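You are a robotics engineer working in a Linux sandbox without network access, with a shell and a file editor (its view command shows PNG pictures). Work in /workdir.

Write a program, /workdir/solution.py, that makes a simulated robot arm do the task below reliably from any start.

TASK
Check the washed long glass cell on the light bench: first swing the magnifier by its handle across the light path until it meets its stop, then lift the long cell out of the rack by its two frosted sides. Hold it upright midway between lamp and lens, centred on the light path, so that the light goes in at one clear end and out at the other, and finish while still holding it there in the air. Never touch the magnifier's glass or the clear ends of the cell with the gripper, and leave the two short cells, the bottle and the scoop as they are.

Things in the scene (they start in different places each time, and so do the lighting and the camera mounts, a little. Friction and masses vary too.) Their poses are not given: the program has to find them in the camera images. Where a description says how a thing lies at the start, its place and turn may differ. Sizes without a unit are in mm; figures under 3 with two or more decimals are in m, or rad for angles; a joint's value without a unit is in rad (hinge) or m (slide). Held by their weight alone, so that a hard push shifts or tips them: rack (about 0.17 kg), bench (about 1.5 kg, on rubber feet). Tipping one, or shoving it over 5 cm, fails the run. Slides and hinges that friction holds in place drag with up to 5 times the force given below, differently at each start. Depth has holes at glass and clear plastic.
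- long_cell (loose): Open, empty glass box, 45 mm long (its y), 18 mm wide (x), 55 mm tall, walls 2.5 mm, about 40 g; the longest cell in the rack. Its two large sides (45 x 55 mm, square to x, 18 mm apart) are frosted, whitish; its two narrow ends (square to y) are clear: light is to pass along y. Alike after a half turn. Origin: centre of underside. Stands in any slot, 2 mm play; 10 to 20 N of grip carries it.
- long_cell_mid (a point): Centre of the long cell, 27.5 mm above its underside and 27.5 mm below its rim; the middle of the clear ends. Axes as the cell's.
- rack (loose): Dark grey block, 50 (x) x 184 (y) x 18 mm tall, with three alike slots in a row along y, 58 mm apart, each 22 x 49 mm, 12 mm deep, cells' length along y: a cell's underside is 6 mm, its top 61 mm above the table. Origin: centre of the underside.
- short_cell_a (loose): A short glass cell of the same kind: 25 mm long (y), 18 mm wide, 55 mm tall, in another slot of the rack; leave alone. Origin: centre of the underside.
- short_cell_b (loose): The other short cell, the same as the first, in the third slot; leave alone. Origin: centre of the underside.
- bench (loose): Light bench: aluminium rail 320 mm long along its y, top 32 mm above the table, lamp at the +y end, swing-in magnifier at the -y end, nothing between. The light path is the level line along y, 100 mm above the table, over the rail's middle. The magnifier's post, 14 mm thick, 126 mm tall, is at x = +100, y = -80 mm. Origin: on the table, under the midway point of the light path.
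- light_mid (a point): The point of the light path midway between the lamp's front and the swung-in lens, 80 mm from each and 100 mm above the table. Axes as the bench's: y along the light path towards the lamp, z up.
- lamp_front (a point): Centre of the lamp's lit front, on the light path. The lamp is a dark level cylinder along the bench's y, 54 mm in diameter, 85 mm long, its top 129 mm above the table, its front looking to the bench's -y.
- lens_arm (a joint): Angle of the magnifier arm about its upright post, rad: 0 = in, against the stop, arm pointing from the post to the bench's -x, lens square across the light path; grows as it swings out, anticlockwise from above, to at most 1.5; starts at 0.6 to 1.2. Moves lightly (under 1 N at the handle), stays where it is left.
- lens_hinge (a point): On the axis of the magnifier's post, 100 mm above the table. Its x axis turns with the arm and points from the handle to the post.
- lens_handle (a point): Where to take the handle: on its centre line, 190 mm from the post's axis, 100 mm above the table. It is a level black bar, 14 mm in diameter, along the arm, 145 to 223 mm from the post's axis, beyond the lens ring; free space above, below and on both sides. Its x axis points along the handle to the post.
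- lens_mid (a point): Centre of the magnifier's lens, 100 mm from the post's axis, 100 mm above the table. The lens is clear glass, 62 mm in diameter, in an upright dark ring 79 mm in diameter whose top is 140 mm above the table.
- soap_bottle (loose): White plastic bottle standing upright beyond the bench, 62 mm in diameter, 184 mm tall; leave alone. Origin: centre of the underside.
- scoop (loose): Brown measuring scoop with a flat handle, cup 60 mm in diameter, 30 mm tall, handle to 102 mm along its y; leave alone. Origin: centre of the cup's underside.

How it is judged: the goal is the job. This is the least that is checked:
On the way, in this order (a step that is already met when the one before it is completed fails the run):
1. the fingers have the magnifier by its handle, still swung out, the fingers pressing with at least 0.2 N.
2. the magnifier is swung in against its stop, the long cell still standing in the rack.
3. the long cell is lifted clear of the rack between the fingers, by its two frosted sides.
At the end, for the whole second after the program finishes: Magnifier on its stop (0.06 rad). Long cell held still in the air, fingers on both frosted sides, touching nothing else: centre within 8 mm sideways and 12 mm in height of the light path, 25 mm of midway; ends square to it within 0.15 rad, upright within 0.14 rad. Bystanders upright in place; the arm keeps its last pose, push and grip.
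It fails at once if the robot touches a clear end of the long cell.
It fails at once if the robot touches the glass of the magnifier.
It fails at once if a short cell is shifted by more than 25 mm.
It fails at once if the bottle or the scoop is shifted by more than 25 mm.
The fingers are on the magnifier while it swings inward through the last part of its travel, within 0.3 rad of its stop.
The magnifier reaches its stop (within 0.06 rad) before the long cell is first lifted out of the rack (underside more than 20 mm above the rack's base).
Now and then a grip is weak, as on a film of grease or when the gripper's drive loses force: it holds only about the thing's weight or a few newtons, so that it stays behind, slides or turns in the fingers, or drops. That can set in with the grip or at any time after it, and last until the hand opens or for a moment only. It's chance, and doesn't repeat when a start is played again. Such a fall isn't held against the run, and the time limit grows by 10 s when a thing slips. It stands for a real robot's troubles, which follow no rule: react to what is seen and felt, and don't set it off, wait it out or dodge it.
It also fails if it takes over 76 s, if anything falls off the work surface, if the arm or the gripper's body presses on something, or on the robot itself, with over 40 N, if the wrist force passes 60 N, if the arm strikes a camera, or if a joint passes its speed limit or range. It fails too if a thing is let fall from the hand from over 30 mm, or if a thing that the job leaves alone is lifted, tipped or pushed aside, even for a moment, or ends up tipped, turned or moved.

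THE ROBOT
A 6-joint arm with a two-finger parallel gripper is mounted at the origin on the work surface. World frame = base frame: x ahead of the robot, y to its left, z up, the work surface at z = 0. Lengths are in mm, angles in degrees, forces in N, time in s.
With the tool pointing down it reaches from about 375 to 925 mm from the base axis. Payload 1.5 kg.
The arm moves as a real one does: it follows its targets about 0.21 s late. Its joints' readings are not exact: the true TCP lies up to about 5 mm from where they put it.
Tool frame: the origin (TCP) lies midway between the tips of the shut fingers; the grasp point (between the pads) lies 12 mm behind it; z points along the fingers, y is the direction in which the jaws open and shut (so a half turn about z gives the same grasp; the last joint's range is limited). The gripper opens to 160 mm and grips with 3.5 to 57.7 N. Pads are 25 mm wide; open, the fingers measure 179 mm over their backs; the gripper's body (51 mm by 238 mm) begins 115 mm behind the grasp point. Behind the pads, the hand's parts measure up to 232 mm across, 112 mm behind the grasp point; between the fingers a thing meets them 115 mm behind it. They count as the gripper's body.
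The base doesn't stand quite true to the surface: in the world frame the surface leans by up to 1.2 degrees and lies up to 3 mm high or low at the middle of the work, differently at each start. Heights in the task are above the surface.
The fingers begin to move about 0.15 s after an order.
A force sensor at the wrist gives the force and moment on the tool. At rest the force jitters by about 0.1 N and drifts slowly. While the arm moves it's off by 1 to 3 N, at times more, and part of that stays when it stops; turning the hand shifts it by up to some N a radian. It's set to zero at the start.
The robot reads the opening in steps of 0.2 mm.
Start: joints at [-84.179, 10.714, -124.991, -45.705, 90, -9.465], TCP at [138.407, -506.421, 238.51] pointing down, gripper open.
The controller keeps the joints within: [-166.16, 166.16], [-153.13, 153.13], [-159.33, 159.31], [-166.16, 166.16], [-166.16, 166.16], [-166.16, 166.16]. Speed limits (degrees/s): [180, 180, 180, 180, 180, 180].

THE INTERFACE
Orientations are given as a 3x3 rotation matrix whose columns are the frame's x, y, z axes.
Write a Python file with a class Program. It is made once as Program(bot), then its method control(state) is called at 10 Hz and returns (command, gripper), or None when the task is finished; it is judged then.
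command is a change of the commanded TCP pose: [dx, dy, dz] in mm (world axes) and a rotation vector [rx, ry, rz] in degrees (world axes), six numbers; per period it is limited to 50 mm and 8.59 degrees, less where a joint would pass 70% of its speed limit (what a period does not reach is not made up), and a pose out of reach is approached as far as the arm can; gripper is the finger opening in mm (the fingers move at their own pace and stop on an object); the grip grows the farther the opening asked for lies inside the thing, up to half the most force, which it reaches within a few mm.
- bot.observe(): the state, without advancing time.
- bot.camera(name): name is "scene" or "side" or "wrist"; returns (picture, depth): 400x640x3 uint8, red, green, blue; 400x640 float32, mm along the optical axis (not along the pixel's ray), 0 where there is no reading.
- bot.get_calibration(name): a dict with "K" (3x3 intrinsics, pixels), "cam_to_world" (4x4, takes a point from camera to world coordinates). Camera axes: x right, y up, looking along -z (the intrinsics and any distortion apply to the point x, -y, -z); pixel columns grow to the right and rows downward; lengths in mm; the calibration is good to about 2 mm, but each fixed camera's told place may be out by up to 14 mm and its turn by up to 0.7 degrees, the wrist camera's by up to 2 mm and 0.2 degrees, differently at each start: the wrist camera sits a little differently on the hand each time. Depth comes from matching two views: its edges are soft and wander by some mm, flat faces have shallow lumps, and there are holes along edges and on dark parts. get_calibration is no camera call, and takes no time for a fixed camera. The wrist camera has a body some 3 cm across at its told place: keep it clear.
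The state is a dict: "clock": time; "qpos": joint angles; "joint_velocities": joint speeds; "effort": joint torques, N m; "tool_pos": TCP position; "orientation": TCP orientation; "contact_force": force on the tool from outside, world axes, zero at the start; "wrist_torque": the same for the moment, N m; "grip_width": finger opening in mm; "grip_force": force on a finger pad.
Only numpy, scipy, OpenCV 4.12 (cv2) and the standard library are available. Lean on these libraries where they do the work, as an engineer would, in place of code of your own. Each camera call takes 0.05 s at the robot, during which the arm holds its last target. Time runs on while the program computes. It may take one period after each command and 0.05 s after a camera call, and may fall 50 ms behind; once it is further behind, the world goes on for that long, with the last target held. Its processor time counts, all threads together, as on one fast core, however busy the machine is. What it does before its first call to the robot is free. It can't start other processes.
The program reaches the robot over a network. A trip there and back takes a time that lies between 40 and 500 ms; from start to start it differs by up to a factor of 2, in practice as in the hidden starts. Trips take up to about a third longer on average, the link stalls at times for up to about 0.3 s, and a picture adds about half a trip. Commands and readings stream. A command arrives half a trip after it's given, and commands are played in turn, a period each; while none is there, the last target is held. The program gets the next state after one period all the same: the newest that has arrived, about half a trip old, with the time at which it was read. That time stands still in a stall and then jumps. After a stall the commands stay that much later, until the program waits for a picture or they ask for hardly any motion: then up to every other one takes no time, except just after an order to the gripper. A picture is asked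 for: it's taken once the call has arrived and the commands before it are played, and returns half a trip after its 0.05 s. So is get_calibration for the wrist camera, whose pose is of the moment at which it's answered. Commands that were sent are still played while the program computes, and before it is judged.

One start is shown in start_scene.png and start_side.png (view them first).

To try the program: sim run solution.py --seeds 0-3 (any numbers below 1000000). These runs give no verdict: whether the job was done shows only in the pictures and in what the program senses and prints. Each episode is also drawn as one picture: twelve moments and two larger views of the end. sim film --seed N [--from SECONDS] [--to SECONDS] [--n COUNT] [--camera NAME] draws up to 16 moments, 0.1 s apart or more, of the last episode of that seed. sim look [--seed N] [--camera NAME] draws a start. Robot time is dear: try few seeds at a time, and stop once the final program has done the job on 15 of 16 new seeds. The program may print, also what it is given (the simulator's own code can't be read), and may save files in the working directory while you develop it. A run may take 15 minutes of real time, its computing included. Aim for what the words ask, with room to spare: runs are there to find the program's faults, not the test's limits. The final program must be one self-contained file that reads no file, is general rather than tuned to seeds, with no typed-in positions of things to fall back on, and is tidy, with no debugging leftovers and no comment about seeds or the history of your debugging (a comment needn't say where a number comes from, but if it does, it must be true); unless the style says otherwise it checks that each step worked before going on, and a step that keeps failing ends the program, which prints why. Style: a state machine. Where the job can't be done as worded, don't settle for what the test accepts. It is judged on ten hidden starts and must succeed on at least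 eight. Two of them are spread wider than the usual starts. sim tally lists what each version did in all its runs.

View /workdir/start_scene.png

View /workdir/start_side.png

```bash
cd /workdir; ls -la; sim --help; sim run --help; sim film --help; sim look --help; nproc; python3 -V
```

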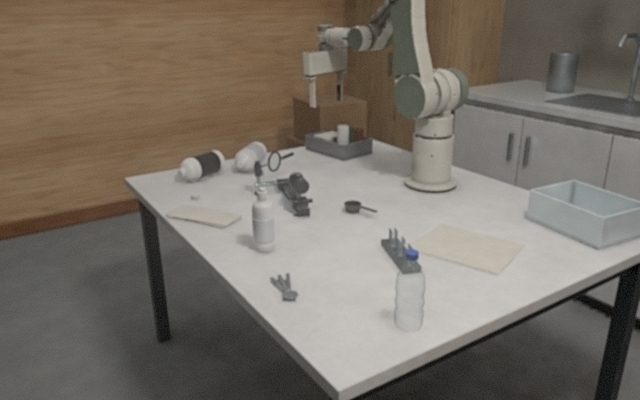

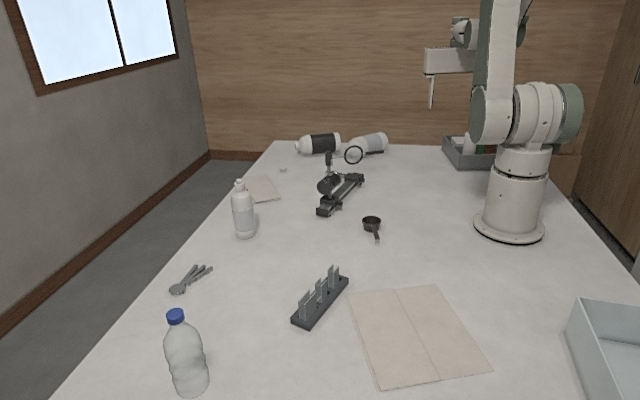

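```text
total 636
drwxr-xr-x  3 agent agent   4096 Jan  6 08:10 .
drwxr-xr-x 23 root  root    4096 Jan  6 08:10 ..
drwxr-xr-x  2 agent agent   4096 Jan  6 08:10 pics
-rw-r--r--  1 agent agent 323815 Jan  1  1970 start_scene.png
-rw-r--r--  1 agent agent 311155 Jan  1  1970 start_side.png
usage: sim [-h] {run,look,film,tally} ...

positional arguments:
  {run,look,film,tally}

options:
  -h, --help            show this help message and exit
usage: sim run [-h] [--seeds SEEDS] [--film] program

positional arguments:
  program

options:
  -h, --help     show this help message and exit
  --seeds SEEDS
  --film
usage: sim film [-h] [--seed SEED] [--from START] [--to STOP] [--n N]
                [--camera CAMERA]

options:
  -h, --help       show this help message and exit
  --seed SEED
  --from START
  --to STOP
  --n N
  --camera CAMERA
usage: sim look [-h] [--seed SEED] [--camera CAMERA]

options:
  -h, --help       show this help message and exit
  --seed SEED
  --camera CAMERA
4
Python 3.13.15
```

```bash
cd /workdir; for s in 1 2 3; do sim look --seed $s; done; sim look --seed 1 --camera wrist; ls pics; sim tally
```

```text
picture: /workdir/pics/look_1.png
picture: /workdir/pics/look_2.png
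picture: /workdir/pics/look_3.png
picture: /workdir/pics/look_4.png
look_1.png
look_2.png
look_3.png
look_4.png
no runs yet
```

```bash
cd /workdir; python3 -c "
import cv2,numpy as np
ims=[cv2.imread(f'pics/look_{i}.png') for i in (1,2,3,4)]
print([i.shape for i in ims])
cv2.imwrite('m.png',np.vstack([np.hstack(ims[:2]),np.hstack(ims[2:])]))"
```

View /workdir/m.png

```text
[(400, 640, 3), (400, 640, 3), (400, 640, 3), (400, 640, 3)]
```

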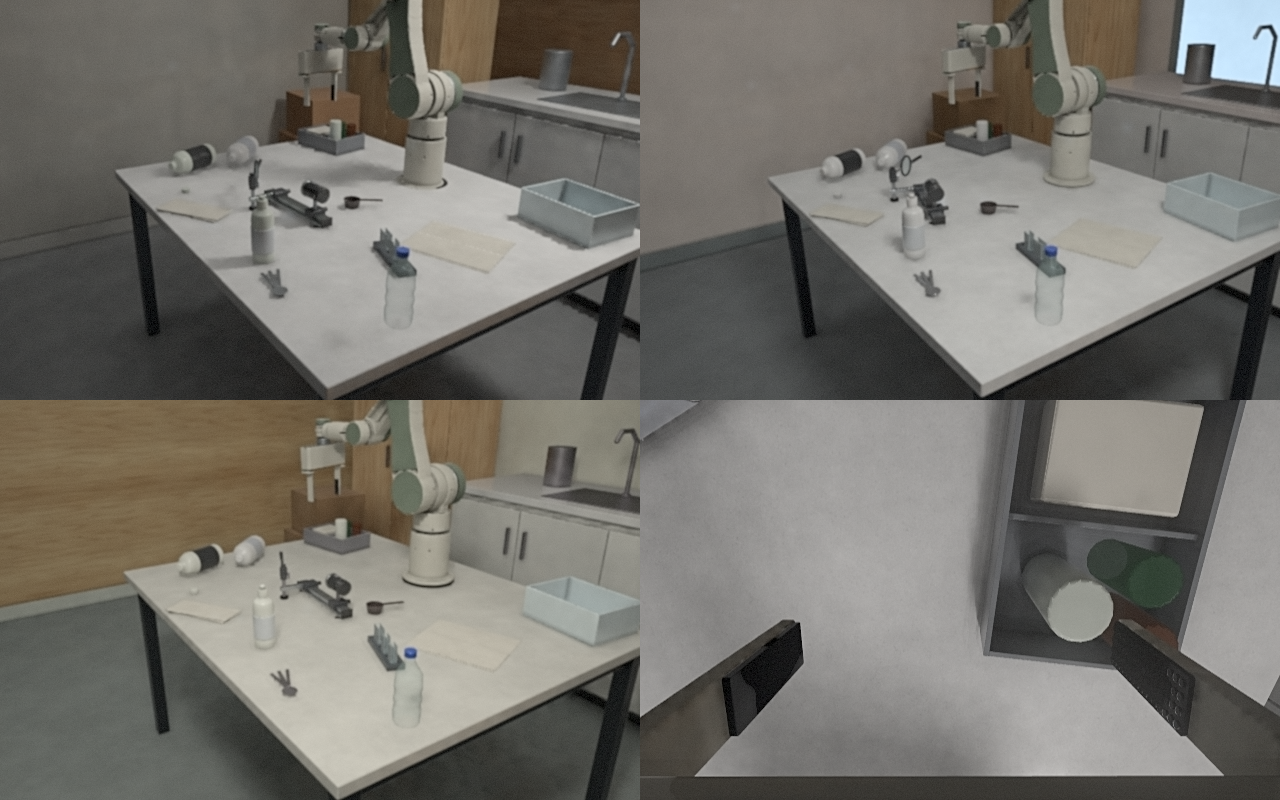

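```bash
cd /workdir; mkdir -p d; cat > g0.py <<'E'
import numpy as np, pickle, time, os
class Program:
    def __init__(s,bot):
        s.bot=bot
    def control(s,st):
        D={'st':st}
        for n in ('scene','side','wrist'):
            D[n]=(s.bot.camera(n),s.bot.get_calibration(n)); print(n,s.bot.observe()['clock'])
        k=len(os.listdir('/workdir/d'))
        pickle.dump(D,open(f'/workdir/d/g0_{time.time():.2f}.pkl','wb'))
        np.set_printoptions(precision=3,suppress=True)
        print(st)
        for n in ('scene','side','wrist'): print(n,D[n][1])
        return None
E
sim run g0.py --seeds 0-3; ls d
```

```text
seed 0: ran (1.97 s)
  peaks (forces smoothed over 0.04 s; joint_speed as a share of its limit): {'wrist_N': 0.03, 'joint_speed': 0.0}
  printed:
    scene 0.1333
    side 0.3667
    wrist 0.625
    {'clock': 0.0, 'qpos': array([ -84.177,   10.715, -124.995,  -45.371,   90.001,   -9.465]), 'joint_velocities': array([ 0.032, -0.015, -0.035, -0.023, -0.064,  0.004]), 'effort': array([ -0.26 , -33.822,  21.852,  -5.072,  -0.021,   0.02 ]), 'tool_pos': array([ 138.263, -504.772,  237.267]), 'orientation': array([[ 0.264, -0.965, -0.001],
           [-0.965, -0.264,  0.006],
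           [-0.006, -0.001, -1.   ]]), 'contact_force': array([0., 0., 0.]), 'wrist_torque': array([-0.   , -0.001,  0.001]), 'grip_force': 0.0, 'grip_width': 159.95399999999998}
    scene {'K': array([[542.665,   0.   , 314.375],
           [  0.   , 542.665, 197.287],
           [  0.   ,   0.   ,   1.   ]]), 'cam_to_world': array([[  -0.841,   -0.192,    0.506, 1406.633],
           [   0.54 ,   -0.334,    0.772, 1412.118],
           [   0.021,    0.923,    0.384,  737.198],
           [   0.   ,    0.   ,    0.   ,    1.   ]])}
    side {'K': array([[387.428,   0.   , 320.335],
           [  0.   , 387.428, 201.161],
           [  0.   ,   0.   ,   1.   ]]), 'cam_to_world': array([[  -0.98 ,    0.114,   -0.165,  376.091],
           [  -0.199,   -0.467,    0.861, 1062.364],
           [   0.021,    0.877,    0.48 ,  627.514],
           [   0.   ,    0.   ,    0.   ,    1.   ]])}
    wrist {'K': array([[403.873,   0.   , 312.491],
           [  0.   , 403.873, 191.896],
           [  0.   ,   0.   ,   1.   ]]), 'cam_to_world': array([[  -0.964,    0.257,    0.062,  160.472],
           [  -0.264,   -0.938,   -0.226, -573.803],
           [  -0.   ,   -0.234,    0.972,  436.171],
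           [   0.   ,    0.   ,    0.   ,    1.   ]])}
seed 1: ran (1.82 s)
  peaks (forces smoothed over 0.04 s; joint_speed as a share of its limit): {'wrist_N': 0.12, 'joint_speed': 0.0}
  printed:
    scene 0.1167
    side 0.2667
    wrist 0.4917
    {'clock': 0.0, 'qpos': array([ -84.188,   10.718, -125.46 ,  -45.372,   89.994,   -9.465]), 'joint_velocities': array([-0.038,  0.038, -0.104,  0.053,  0.053,  0.04 ]), 'effort': array([  0.569, -34.679,  19.71 ,  -5.036,   0.077,   0.046]), 'tool_pos': array([ 137.71 , -500.633,  233.712]), 'orientation': array([[ 0.263, -0.965, -0.002],
           [-0.965, -0.263,  0.014],
           [-0.014, -0.002, -1.   ]]), 'contact_force': array([0., 0., 0.]), 'wrist_torque': array([0.012, 0.008, 0.005]), 'grip_force': 0.0, 'grip_width': 159.95399999999998}
    scene {'K': array([[542.665,   0.   , 314.375],
           [  0.   , 542.665, 197.287],
           [  0.   ,   0.   ,   1.   ]]), 'cam_to_world': array([[  -0.838,   -0.177,    0.516, 1424.077],
           [   0.545,   -0.308,    0.779, 1399.641],
           [   0.021,    0.935,    0.355,  659.647],
           [   0.   ,    0.   ,    0.   ,    1.   ]])}
    side {'K': array([[387.428,   0.   , 320.335],
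           [  0.   , 387.428, 201.161],
           [  0.   ,   0.   ,   1.   ]]), 'cam_to_world': array([[  -0.985,    0.082,   -0.152,  385.764],
           [  -0.173,   -0.468,    0.867, 1083.816],
           [   0.   ,    0.88 ,    0.475,  631.979],
           [   0.   ,    0.   ,    0.   ,    1.   ]])}
    wrist {'K': array([[403.873,   0.   , 312.491],
           [  0.   , 403.873, 191.896],
           [  0.   ,   0.   ,   1.   ]]), 'cam_to_world': array([[  -0.964,    0.257,    0.063,  160.089],
           [  -0.264,   -0.936,   -0.234, -571.219],
           [  -0.001,   -0.242,    0.97 ,  432.045],
           [   0.   ,    0.   ,    0.   ,    1.   ]])}
seed 2: ran (1.97 s)
  peaks (forces smoothed over 0.04 s; joint_speed as a share of its limit): {'wrist_N': 0.06, 'joint_speed': 0.0}
  printed:
    scene 0.1417
    side 0.3417
    wrist 0.625
    {'clock': 0.0, 'qpos': array([ -84.174,   10.715, -124.995,  -45.37 ,   90.005,   -9.465]), 'joint_velocities': array([-0.013, -0.027,  0.077,  0.011,  0.04 , -0.047]), 'effort': array([ -0.288, -33.83 ,  21.889,  -5.078,  -0.025,  -0.036]), 'tool_pos': array([ 138.306, -504.761,  237.264]), 'orientation': array([[ 0.264, -0.965, -0.001],
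           [-0.965, -0.264,  0.006],
           [-0.006, -0.001, -1.   ]]), 'contact_force': array([0., 0., 0.]), 'wrist_torque': array([-0.   ,  0.002,  0.001]), 'grip_force': 0.0, 'grip_width': 159.95399999999998}
    scene {'K': array([[542.665,   0.   , 314.375],
           [  0.   , 542.665, 197.287],
           [  0.   ,   0.   ,   1.   ]]), 'cam_to_world': array([[  -0.839,   -0.221,    0.498, 1420.023],
           [   0.544,   -0.313,    0.778, 1424.416],
           [  -0.016,    0.924,    0.383,  718.024],
           [   0.   ,    0.   ,    0.   ,    1.   ]])}
    side {'K': array([[387.428,   0.   , 320.335],
           [  0.   , 387.428, 201.161],
           [  0.   ,   0.   ,   1.   ]]), 'cam_to_world': array([[  -0.98 ,    0.094,   -0.178,  372.264],
           [  -0.201,   -0.486,    0.851, 1081.969],
           [  -0.006,    0.869,    0.495,  666.592],
           [   0.   ,    0.   ,    0.   ,    1.   ]])}
    wrist {'K': array([[403.873,   0.   , 312.491],
           [  0.   , 403.873, 191.896],
           [  0.   ,   0.   ,   1.   ]]), 'cam_to_world': array([[  -0.964,    0.257,    0.062,  160.498],
           [  -0.264,   -0.938,   -0.226, -573.796],
           [  -0.   ,   -0.234,    0.972,  436.172],
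           [   0.   ,    0.   ,    0.   ,    1.   ]])}
seed 3: ran (1.92 s)
  peaks (forces smoothed over 0.04 s; joint_speed as a share of its limit): {'wrist_N': 0.12, 'joint_speed': 0.0}
  printed:
    scene 0.1333
    side 0.3083
    wrist 0.575
    {'clock': 0.0, 'qpos': array([ -84.169,   10.718, -125.461,  -45.372,   90.011,   -9.465]), 'joint_velocities': array([-0.056,  0.055, -0.042,  0.058, -0.027, -0.03 ]), 'effort': array([ -0.669, -34.648,  19.734,  -4.988,  -0.027,  -0.009]), 'tool_pos': array([ 137.955, -500.565,  233.701]), 'orientation': array([[ 0.264, -0.965, -0.001],
           [-0.964, -0.264,  0.014],
           [-0.014, -0.003, -1.   ]]), 'contact_force': array([0., 0., 0.]), 'wrist_torque': array([-0.009,  0.001,  0.007]), 'grip_force': 0.0, 'grip_width': 159.95399999999998}
    scene {'K': array([[542.665,   0.   , 314.375],
           [  0.   , 542.665, 197.287],
           [  0.   ,   0.   ,   1.   ]]), 'cam_to_world': array([[  -0.841,   -0.224,    0.492, 1410.833],
           [   0.54 ,   -0.309,    0.783, 1415.122],
           [  -0.023,    0.924,    0.381,  722.123],
           [   0.   ,    0.   ,    0.   ,    1.   ]])}
    side {'K': array([[387.428,   0.   , 320.335],
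           [  0.   , 387.428, 201.161],
           [  0.   ,   0.   ,   1.   ]]), 'cam_to_world': array([[  -0.982,    0.073,   -0.176,  342.982],
           [  -0.19 ,   -0.433,    0.881, 1097.256],
           [  -0.012,    0.899,    0.439,  617.698],
           [   0.   ,    0.   ,    0.   ,    1.   ]])}
    wrist {'K': array([[403.873,   0.   , 312.491],
           [  0.   , 403.873, 191.896],
           [  0.   ,   0.   ,   1.   ]]), 'cam_to_world': array([[  -0.964,    0.257,    0.062,  160.294],
           [  -0.265,   -0.936,   -0.234, -571.157],
           [  -0.002,   -0.242,    0.97 ,  432.033],
           [   0.   ,    0.   ,    0.   ,    1.   ]])}
4 run
g0_1799223043.42.pkl
g0_1799223043.59.pkl
g0_1799223043.67.pkl
g0_1799223043.92.pkl
```

```bash
cd /workdir; cat > u.py <<'E'
import numpy as np, cv2, pickle, glob
np.set_printoptions(precision=3,suppress=True,linewidth=150)
def cloud(dep,cal):
    K=np.array(cal['K']);T=np.array(cal['cam_to_world'])
    v,u=np.mgrid[:400,:640]
    p=np.stack([(u-K[0,2])/K[0,0]*dep,-(v-K[1,2])/K[1,1]*dep,-dep],-1)
    return p@T[:3,:3].T+T[:3,3]
def hmap(dep,cal,lo=-10,hi=150):
    P=cloud(dep,cal); z=np.clip((P[...,2]-lo)/(hi-lo),0,1)
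    c=cv2.applyColorMap((z*255).astype(np.uint8),cv2.COLORMAP_TURBO); c[dep==0]=0
    return c
E
python3 -c "
from u import *
fs=sorted(glob.glob('d/g0*'))
D=pickle.load(open(fs[0],'rb'))
rows=[]
for n in ('scene','side','wrist'):
    (im,dep),cal=D[n]; rows.append(np.hstack([im[...,::-1],hmap(dep,cal)]))
cv2.imwrite('m.png',np.vstack(rows))
for f in fs:
  D=pickle.load(open(f,'rb'));st=D['st'];T=np.array(D['wrist'][1]['cam_to_world']);R=st['orientation']
  print(R.T@T[:3,:3],R.T@(T[:3,3]-st['tool_pos']))
# top view
tops=[]
for f in fs:
  D=pickle.load(open(f,'rb'));top=np.zeros((700,550,3),np.uint8)
  for n in ('scene','side'):
    (im,dep),cal=D[n];P=cloud(dep,cal)[dep>0];c=hmap(dep,cal)[dep>0];o=np.argsort(P[:,2]);P=P[o];c=c[o]
    m=(P[:,0]>0)&(P[:,0]<1098)&(abs(P[:,1])<698)&(P[:,2]>-30)&(P[:,2]<220)
    top[((700-P[m,1])/2).astype(int),(P[m,0]/2).astype(int)]=c[m]
  tops.append(top)
cv2.imwrite('m2.png',np.hstack(tops[:3]))
"
```

View /workdir/m.png

View /workdir/m2.png

```text
[[ 0.001  0.974  0.228]
 [ 1.    -0.001 -0.001]
 [-0.001  0.228 -0.974]] [  71.227   -3.424 -199.331]
[[ 0.001  0.974  0.228]
 [ 1.    -0.001 -0.001]
 [-0.001  0.228 -0.974]] [  71.279   -3.412 -199.325]
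[[ 0.001  0.974  0.228]
 [ 1.    -0.001 -0.001]
 [-0.001  0.228 -0.974]] [  71.226   -3.429 -199.334]
[[ 0.001  0.974  0.228]
 [ 1.    -0.001 -0.001]
 [-0.001  0.228 -0.974]] [  71.279   -3.419 -199.321]
```

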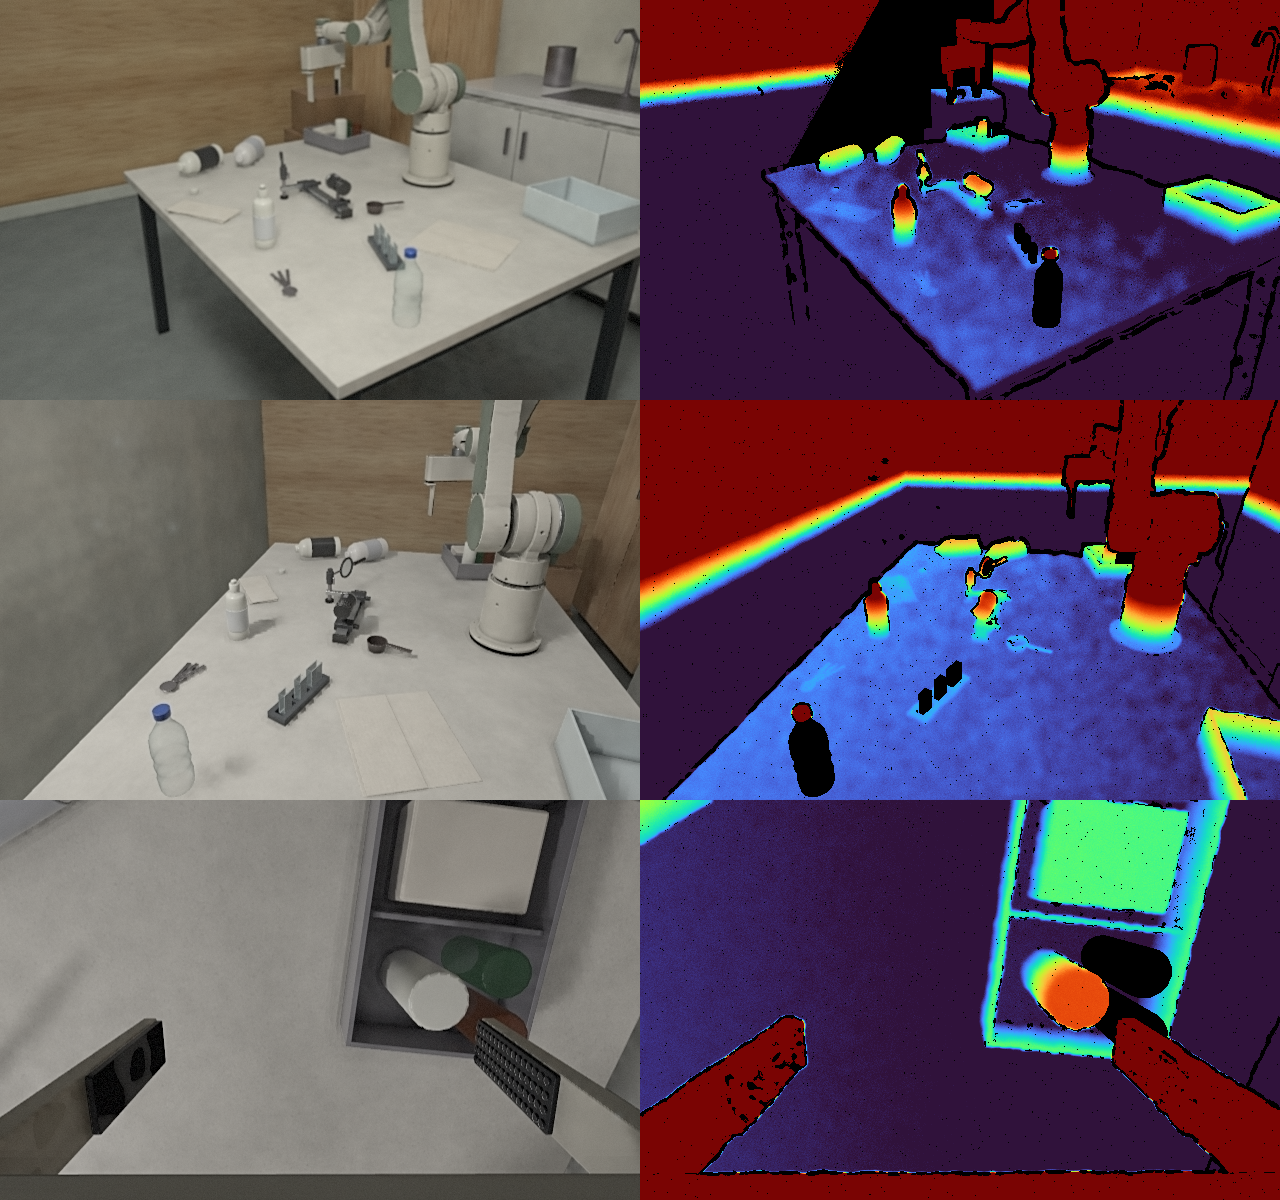

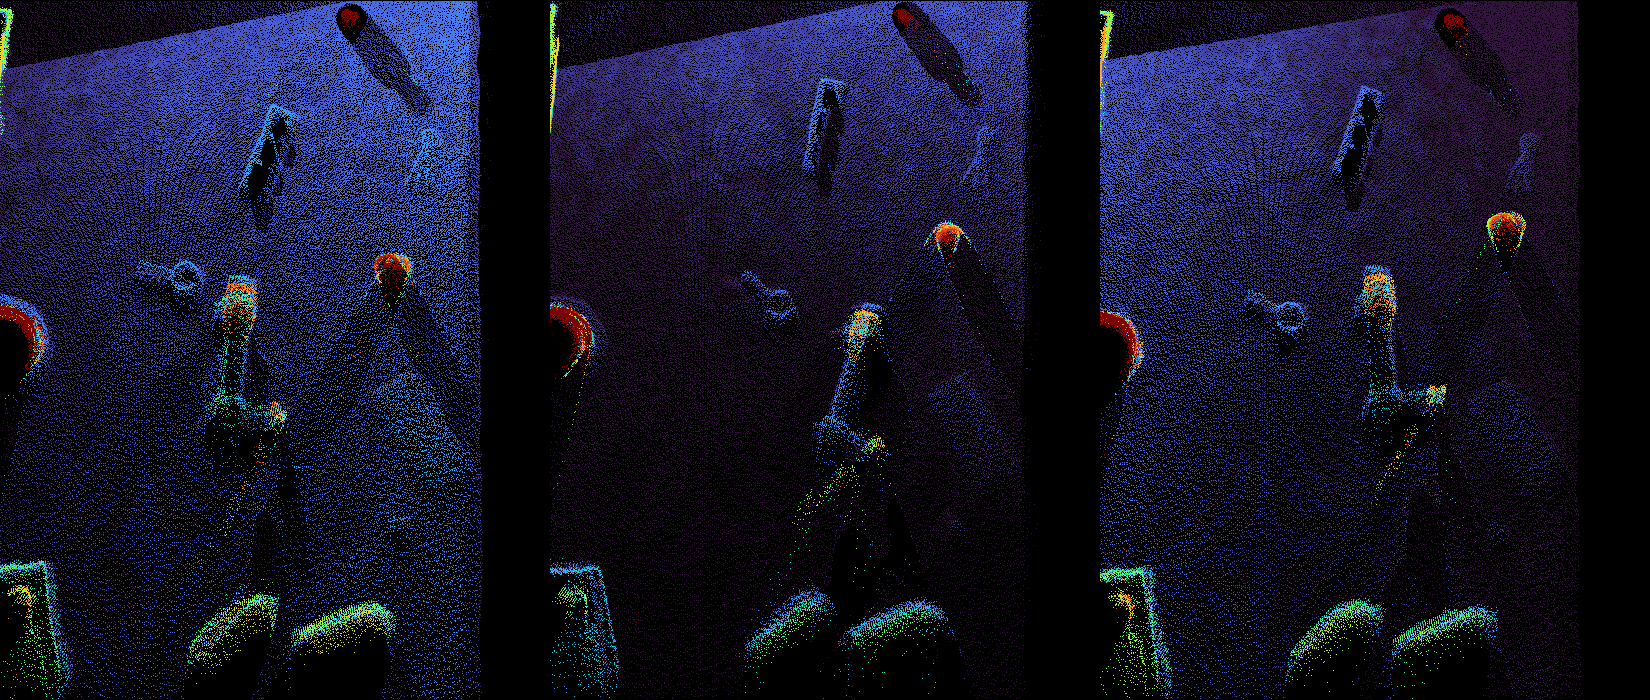

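```bash
cd /workdir; cat > g1.py <<'E'
import numpy as np, pickle, time, os
from scipy.spatial.transform import Rotation as Ro
np.set_printoptions(precision=2,suppress=True)
def down(y):
    y=np.radians(y);c,s=np.cos(y),np.sin(y)
    return np.array([[c,s,0],[s,-c,0],[0,0,-1.]])
class Program:
    def __init__(s,bot):
        s.bot=bot;s.g=s.run();s.grip=160;s.D=[];s.log=[]
        s.p=np.array([138.407,-506.421,238.51]);s.R=down(-84.179+9.465)
    def move(s,p,R,v=350):
        p=np.array(p,float);d=p-s.p;r=Ro.from_matrix(R@s.R.T).as_rotvec(degrees=True)
        n=int(max(np.linalg.norm(d)/v,np.linalg.norm(r)/55,.4)*15)
        t=np.linspace(0,1,n+1);f=np.diff(t*t*(3-2*t))
        for k in f: yield np.r_[d*k,r*k]
        s.p=p;s.R=R
        for i in range(8): yield np.zeros(6)
        print(s.st['clock'],'err',s.st['tool_pos']-p,Ro.from_matrix(s.st['orientation']@R.T).as_rotvec(degrees=True),s.st['qpos'],s.st['contact_force'])
    def shot(s,n='wrist'):
        s.D.append((n,s.bot.camera(n),s.bot.get_calibration(n),s.bot.observe()))
    def run(s):
        s.shot('scene');s.shot('side')
        yield from s.move([500,-120,300],down(0));s.shot()
        yield from s.move([480,-60,220],down(0));s.shot()
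        yield from s.move([520,400,220],down(-10));s.shot()
        yield from s.move([520,400,110],down(-10));s.shot()
        yield from s.move([520,400,110],down(80));s.shot()
        pickle.dump((s.D,s.log),open(f'/workdir/d/g1_{time.time():.2f}.pkl','wb'))
    def control(s,st):
        s.st=st
        c=next(s.g,None)
        s.log.append((st,c))
        return None if c is None else (c,s.grip)
E
sim run g1.py --seeds 0-1; python3 -c "
from u import *
for k,f in enumerate(sorted(glob.glob('d/g1*'))):
  D,log=pickle.load(open(f,'rb'))
  rows=[np.hstack([im[...,::-1],hmap(dep,cal)]) for n,(im,dep),cal,st in D[2:]]
  cv2.imwrite(f'm{k}.png',np.vstack(rows))
"
```

View /workdir/m0.png

View /workdir/m1.png

```text
seed 0: ran (14.77 s)
  peaks (forces smoothed over 0.04 s; joint_speed as a share of its limit): {'wrist_N': 1.91, 'joint_speed': 0.31}
  printed:
    3.3583 err [-0.17 -0.19 -0.03] [ 0.    0.   -0.03] [ -23.19    2.98 -120.52  -33.49   90.    -23.16] [-7.41 -3.79 -0.19]
    5.0333 err [ 0.25 -0.27  0.38] [-0.02 -0.04 -0.02] [ -17.43    8.25 -132.95  -51.25   90.    -17.41] [-7.47 -3.75 -0.17]
    8.025 err [ 0.02 -0.27 -0.01] [ 0.    0.01 -0.02] [  29.98   27.08 -103.84  -40.92   90.01   40.01] [-6.7  -2.68 -0.18]
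    9.6917 err [0.24 0.19 0.59] [ 0.02 -0.05  0.  ] [  30.01   38.88 -108.5   -57.44   90.     40.01] [-6.69 -2.73 -0.06]
    13.1583 err [-0.02  0.03  0.01] [-0. -0.  0.] [  30.01   38.93 -108.52  -57.45   90.    -49.99] [ -5.16 -12.15   0.03]
seed 1: ran (14.46 s)
  peaks (forces smoothed over 0.04 s; joint_speed as a share of its limit): {'wrist_N': 1.73, 'joint_speed': 0.31}
  printed:
    3.2667 err [-0.17 -0.18 -0.04] [ 0.    0.   -0.03] [ -23.19    2.98 -120.52  -33.49   90.    -23.16] [ 1.39  5.52 -0.1 ]
    4.9083 err [ 0.23 -0.25  0.35] [-0.01 -0.04 -0.01] [ -17.42    8.26 -132.96  -51.25   90.    -17.41] [1.43 5.4  0.07]
    7.8417 err [ 0.01 -0.24 -0.02] [ 0.    0.01 -0.02] [  29.99   27.08 -103.84  -40.92   90.01   40.01] [1.61 4.74 0.07]
    9.4667 err [0.23 0.16 0.55] [ 0.02 -0.04  0.  ] [  30.01   38.89 -108.5   -57.44   90.     40.01] [1.72 4.78 0.01]
    12.8917 err [-0.01  0.02  0.01] [-0. -0.  0.] [  30.01   38.93 -108.52  -57.45   90.    -49.99] [-3.68  8.18  0.22]
seed 0 drawn, picture: /workdir/pics/film_6_0.png
seed 1 drawn, picture: /workdir/pics/film_6_1.png
2 run
```

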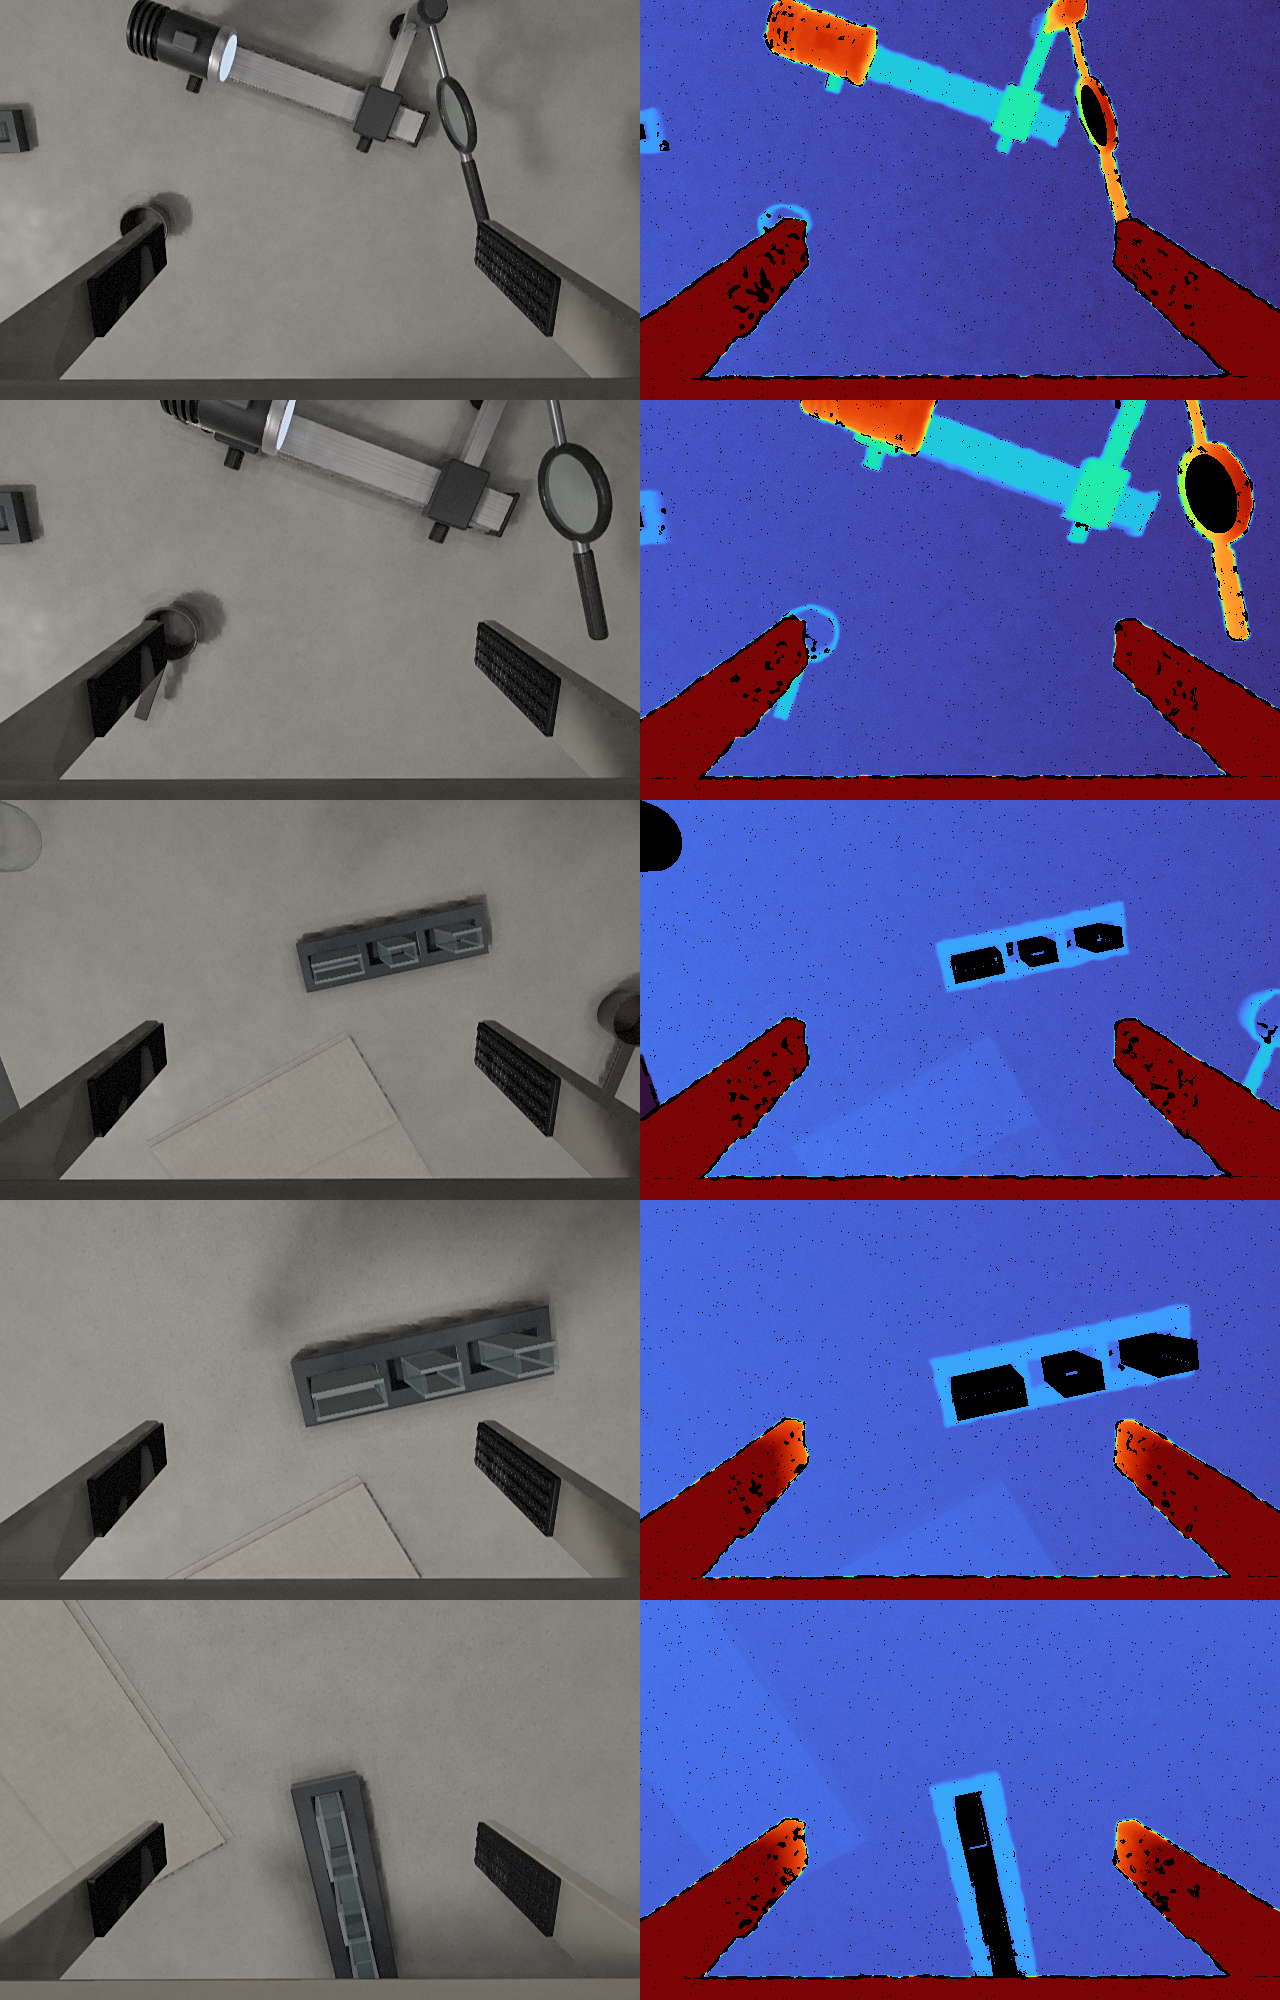

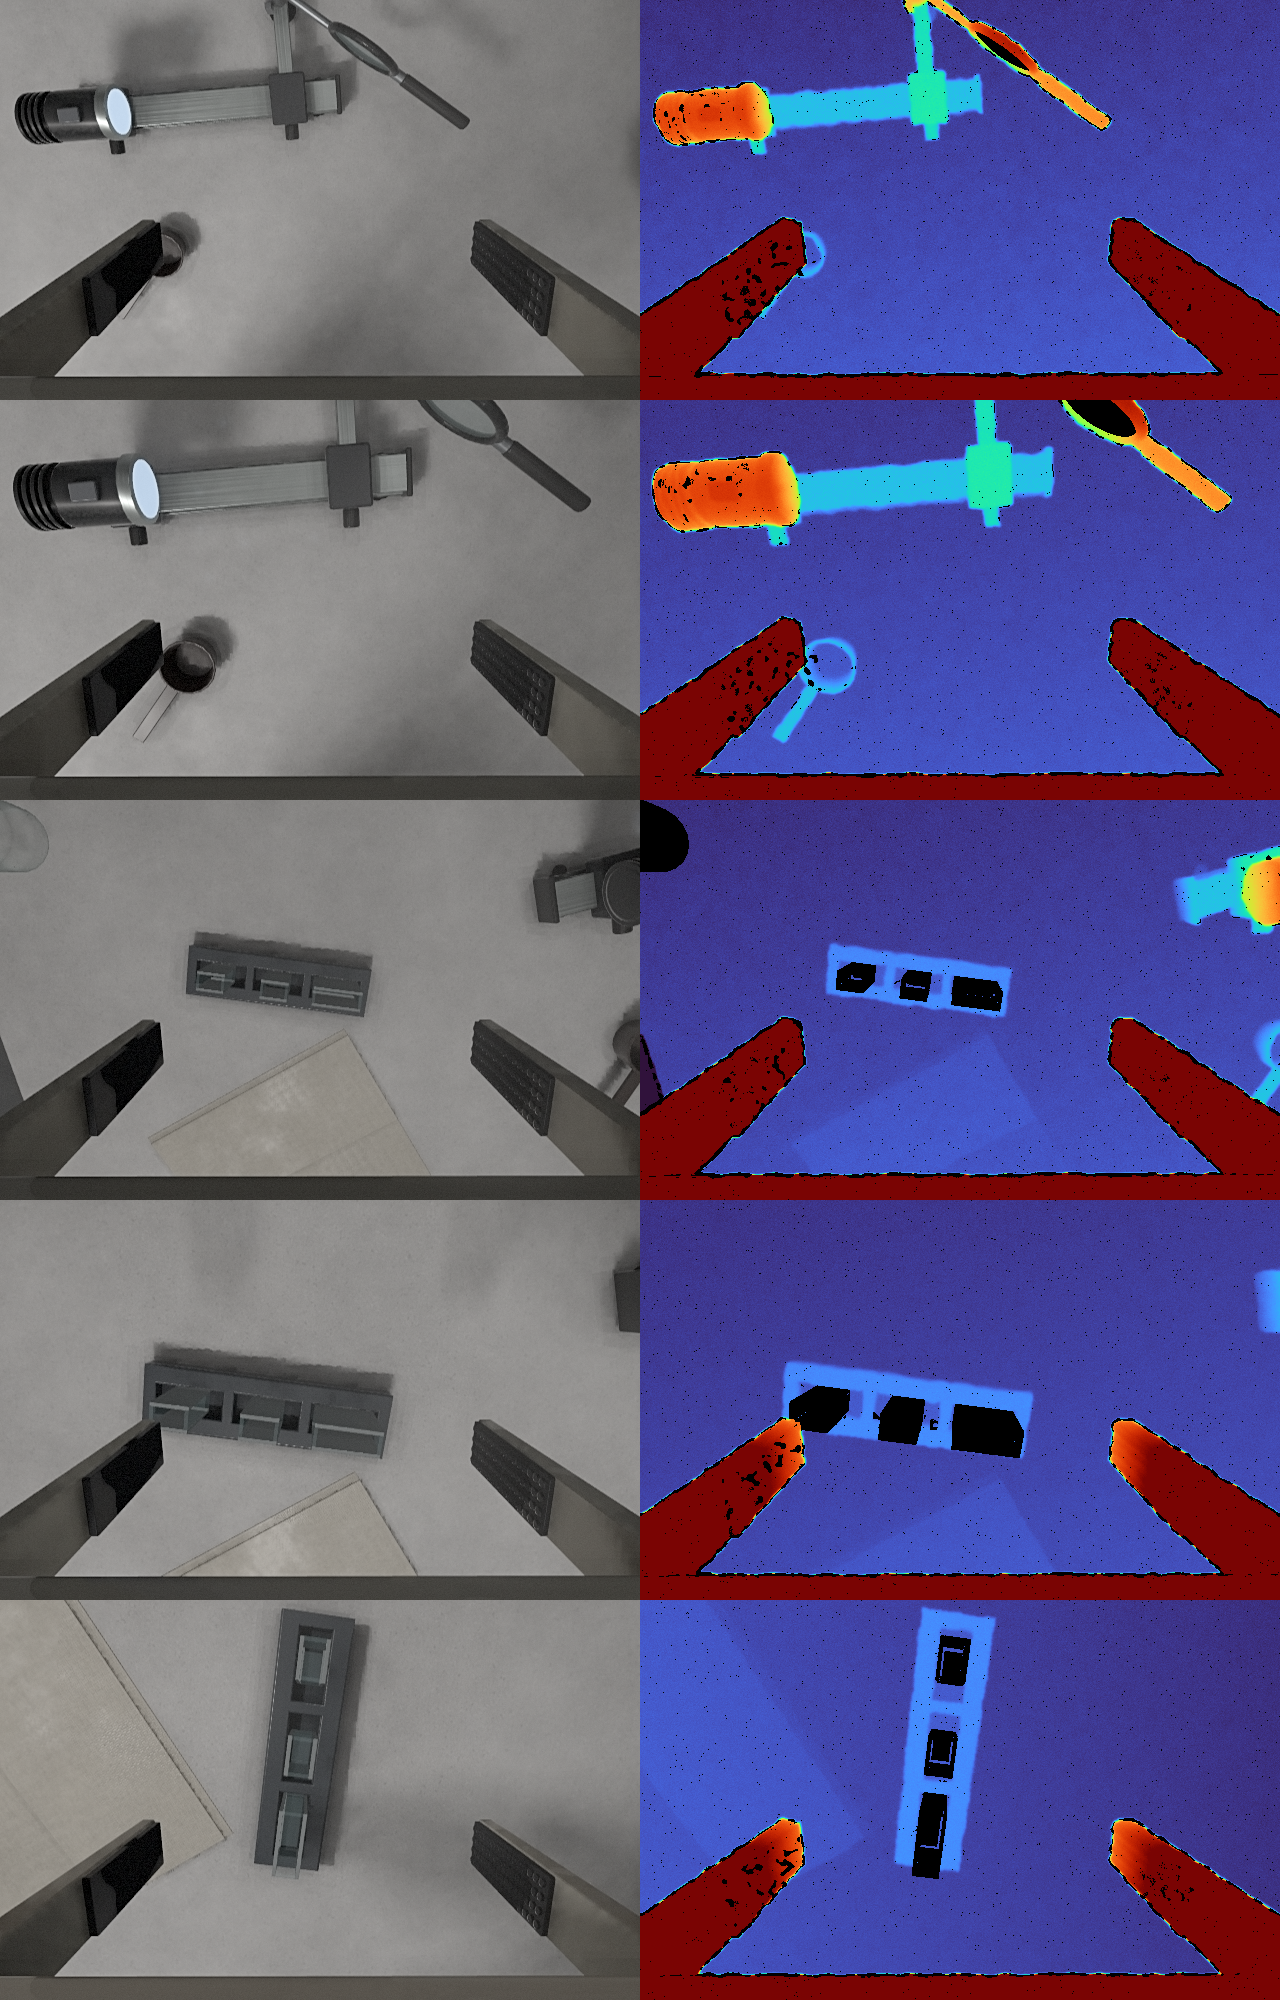

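```bash
cd /workdir; cat > a1.py <<'E'
from u import *
def plane(P):
    P=P[abs(P[:,2])<25];A=np.c_[P[:,:2],np.ones(len(P))];m=np.ones(len(P),bool)
    for t in (8,4,2.5,2):
        c=np.linalg.lstsq(A[m],P[m,2],rcond=None)[0];m=abs(A@c-P[:,2])<t
    return c,np.std((A@c-P[:,2])[m])
out=[];fo=[]
for k,f in enumerate(sorted(glob.glob('d/g1*'))):
  D,log=pickle.load(open(f,'rb'))
  for n,(im,dep),cal,st in D:
    P=cloud(dep,cal)[dep>0];c,s=plane(P[(P[:,0]>0)&(P[:,0]<900)&(abs(P[:,1])<700)]);print(n,np.degrees(c[:2]),c@[520,0,1],c@[520,400,1],s)
  n,(im,dep),cal,st=D[2]
  P=cloud(dep,cal)[dep>0];c,s=plane(P);h=P[:,2]-P[:,:2]@c[:2]-c[2]
  m=(h>8)&(h<160);Q=P[m];h=h[m];o=np.argsort(h);Q=Q[o];h=h[o]
  top=np.zeros((700,1100,3),np.uint8);col=cv2.applyColorMap((h/150*255).clip(0,255).astype(np.uint8),cv2.COLORMAP_TURBO)[:,0]
  for q,cc in zip(Q,col): cv2.circle(top,(int((220-q[1])*2),int((700-q[0])*2)),1,cc.tolist(),-1)
  out.append(top)
  print(np.histogram(h,np.arange(20,60,2))[0])
  T=np.array(cal['cam_to_world']);Pt=(cloud(dep,cal)[dep>0]-st['tool_pos'])@st['orientation']
  F=Pt[(Pt[:,2]<10)&(Pt[:,2]>-140)]
  v=np.zeros((400,1100,3),np.uint8)
  v[((F[:,2]+150)*2).astype(int),(F[:,1]*2+250).astype(int).clip(0,549)]=255
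  v[((F[:,2]+150)*2).astype(int),(F[:,0]*2+800).astype(int).clip(0,1099)]=255
  fo.append(v)
  for sg in (-1,1):
    G=F[(F[:,1]*sg>60)&(F[:,2]>-35)&(F[:,2]<-8)]
    print(sg,np.median(G[abs(G[:,0])<7,1]),np.percentile(G[:,0],[2,50,98]),np.percentile(F[F[:,1]*sg>60,2],99.5))
cv2.imwrite('m.png',np.vstack(out+fo[:1]))
E
python3 a1.py
```

View /workdir/m.png

```text
scene [-0.433  1.109] 4.872449258653729 12.611970821046953 1.1194126815784007
side [-0.664  1.006] -13.164494587178272 -6.138611004579294 1.0633011376772203
wrist [-0.051  0.673] 2.2831267249067237 6.985005036843296 0.851121706622849
wrist [-0.058  0.686] 2.367826624379855 7.158572036590725 0.7924449205478742
wrist [-0.165  0.799] 1.6186603795980778 7.196085011389159 0.8717681233671185
wrist [-0.134  0.761] 1.9143630373515332 7.225967985132703 0.7542915345148186
wrist [-0.318  0.712] 2.827590935798941 7.796923359989123 0.9149938548529742
[ 259  253  276  279  311 1462 3042  418  175  224  307  476 1174  950   73   24   23   31   30]
-1 -79.3657624498021 [-17.693   2.286  10.997] -0.7044201038222142
1 80.79357012573523 [-15.782   2.598  10.978] -2.2462322631350897
scene [-0.934  0.182] -13.23232794882413 -11.961078039607585 1.1185423268853745
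side [-1.281 -0.186] -2.738111824671835 -4.037606241831499 1.0702379061326168
wrist [-0.985 -0.141] -0.06940328870363466 -1.054567014763247 0.8536826695925088
wrist [-0.998 -0.131] 0.21778833200112402 -0.6974605365735407 0.7911477400707889
wrist [-1.119 -0.007] 0.29682058720924687 0.24553189402219822 0.8785378414955054
wrist [-1.097 -0.046] 0.769671514180752 0.44957788806385146 0.7646845213421198
wrist [-1.126  0.006] 0.9628936008655167 1.0062524975056046 0.9096953225548866
[ 257  327  326  306  330 2046 2815  262  181  222  255  490 1166 1074   76   34   31   23   21]
-1 -81.40236172199297 [-24.292   2.548  11.211] 0.4544230939030452
1 79.20214980951842 [-17.709   2.575  11.253] 1.322273972431529
```

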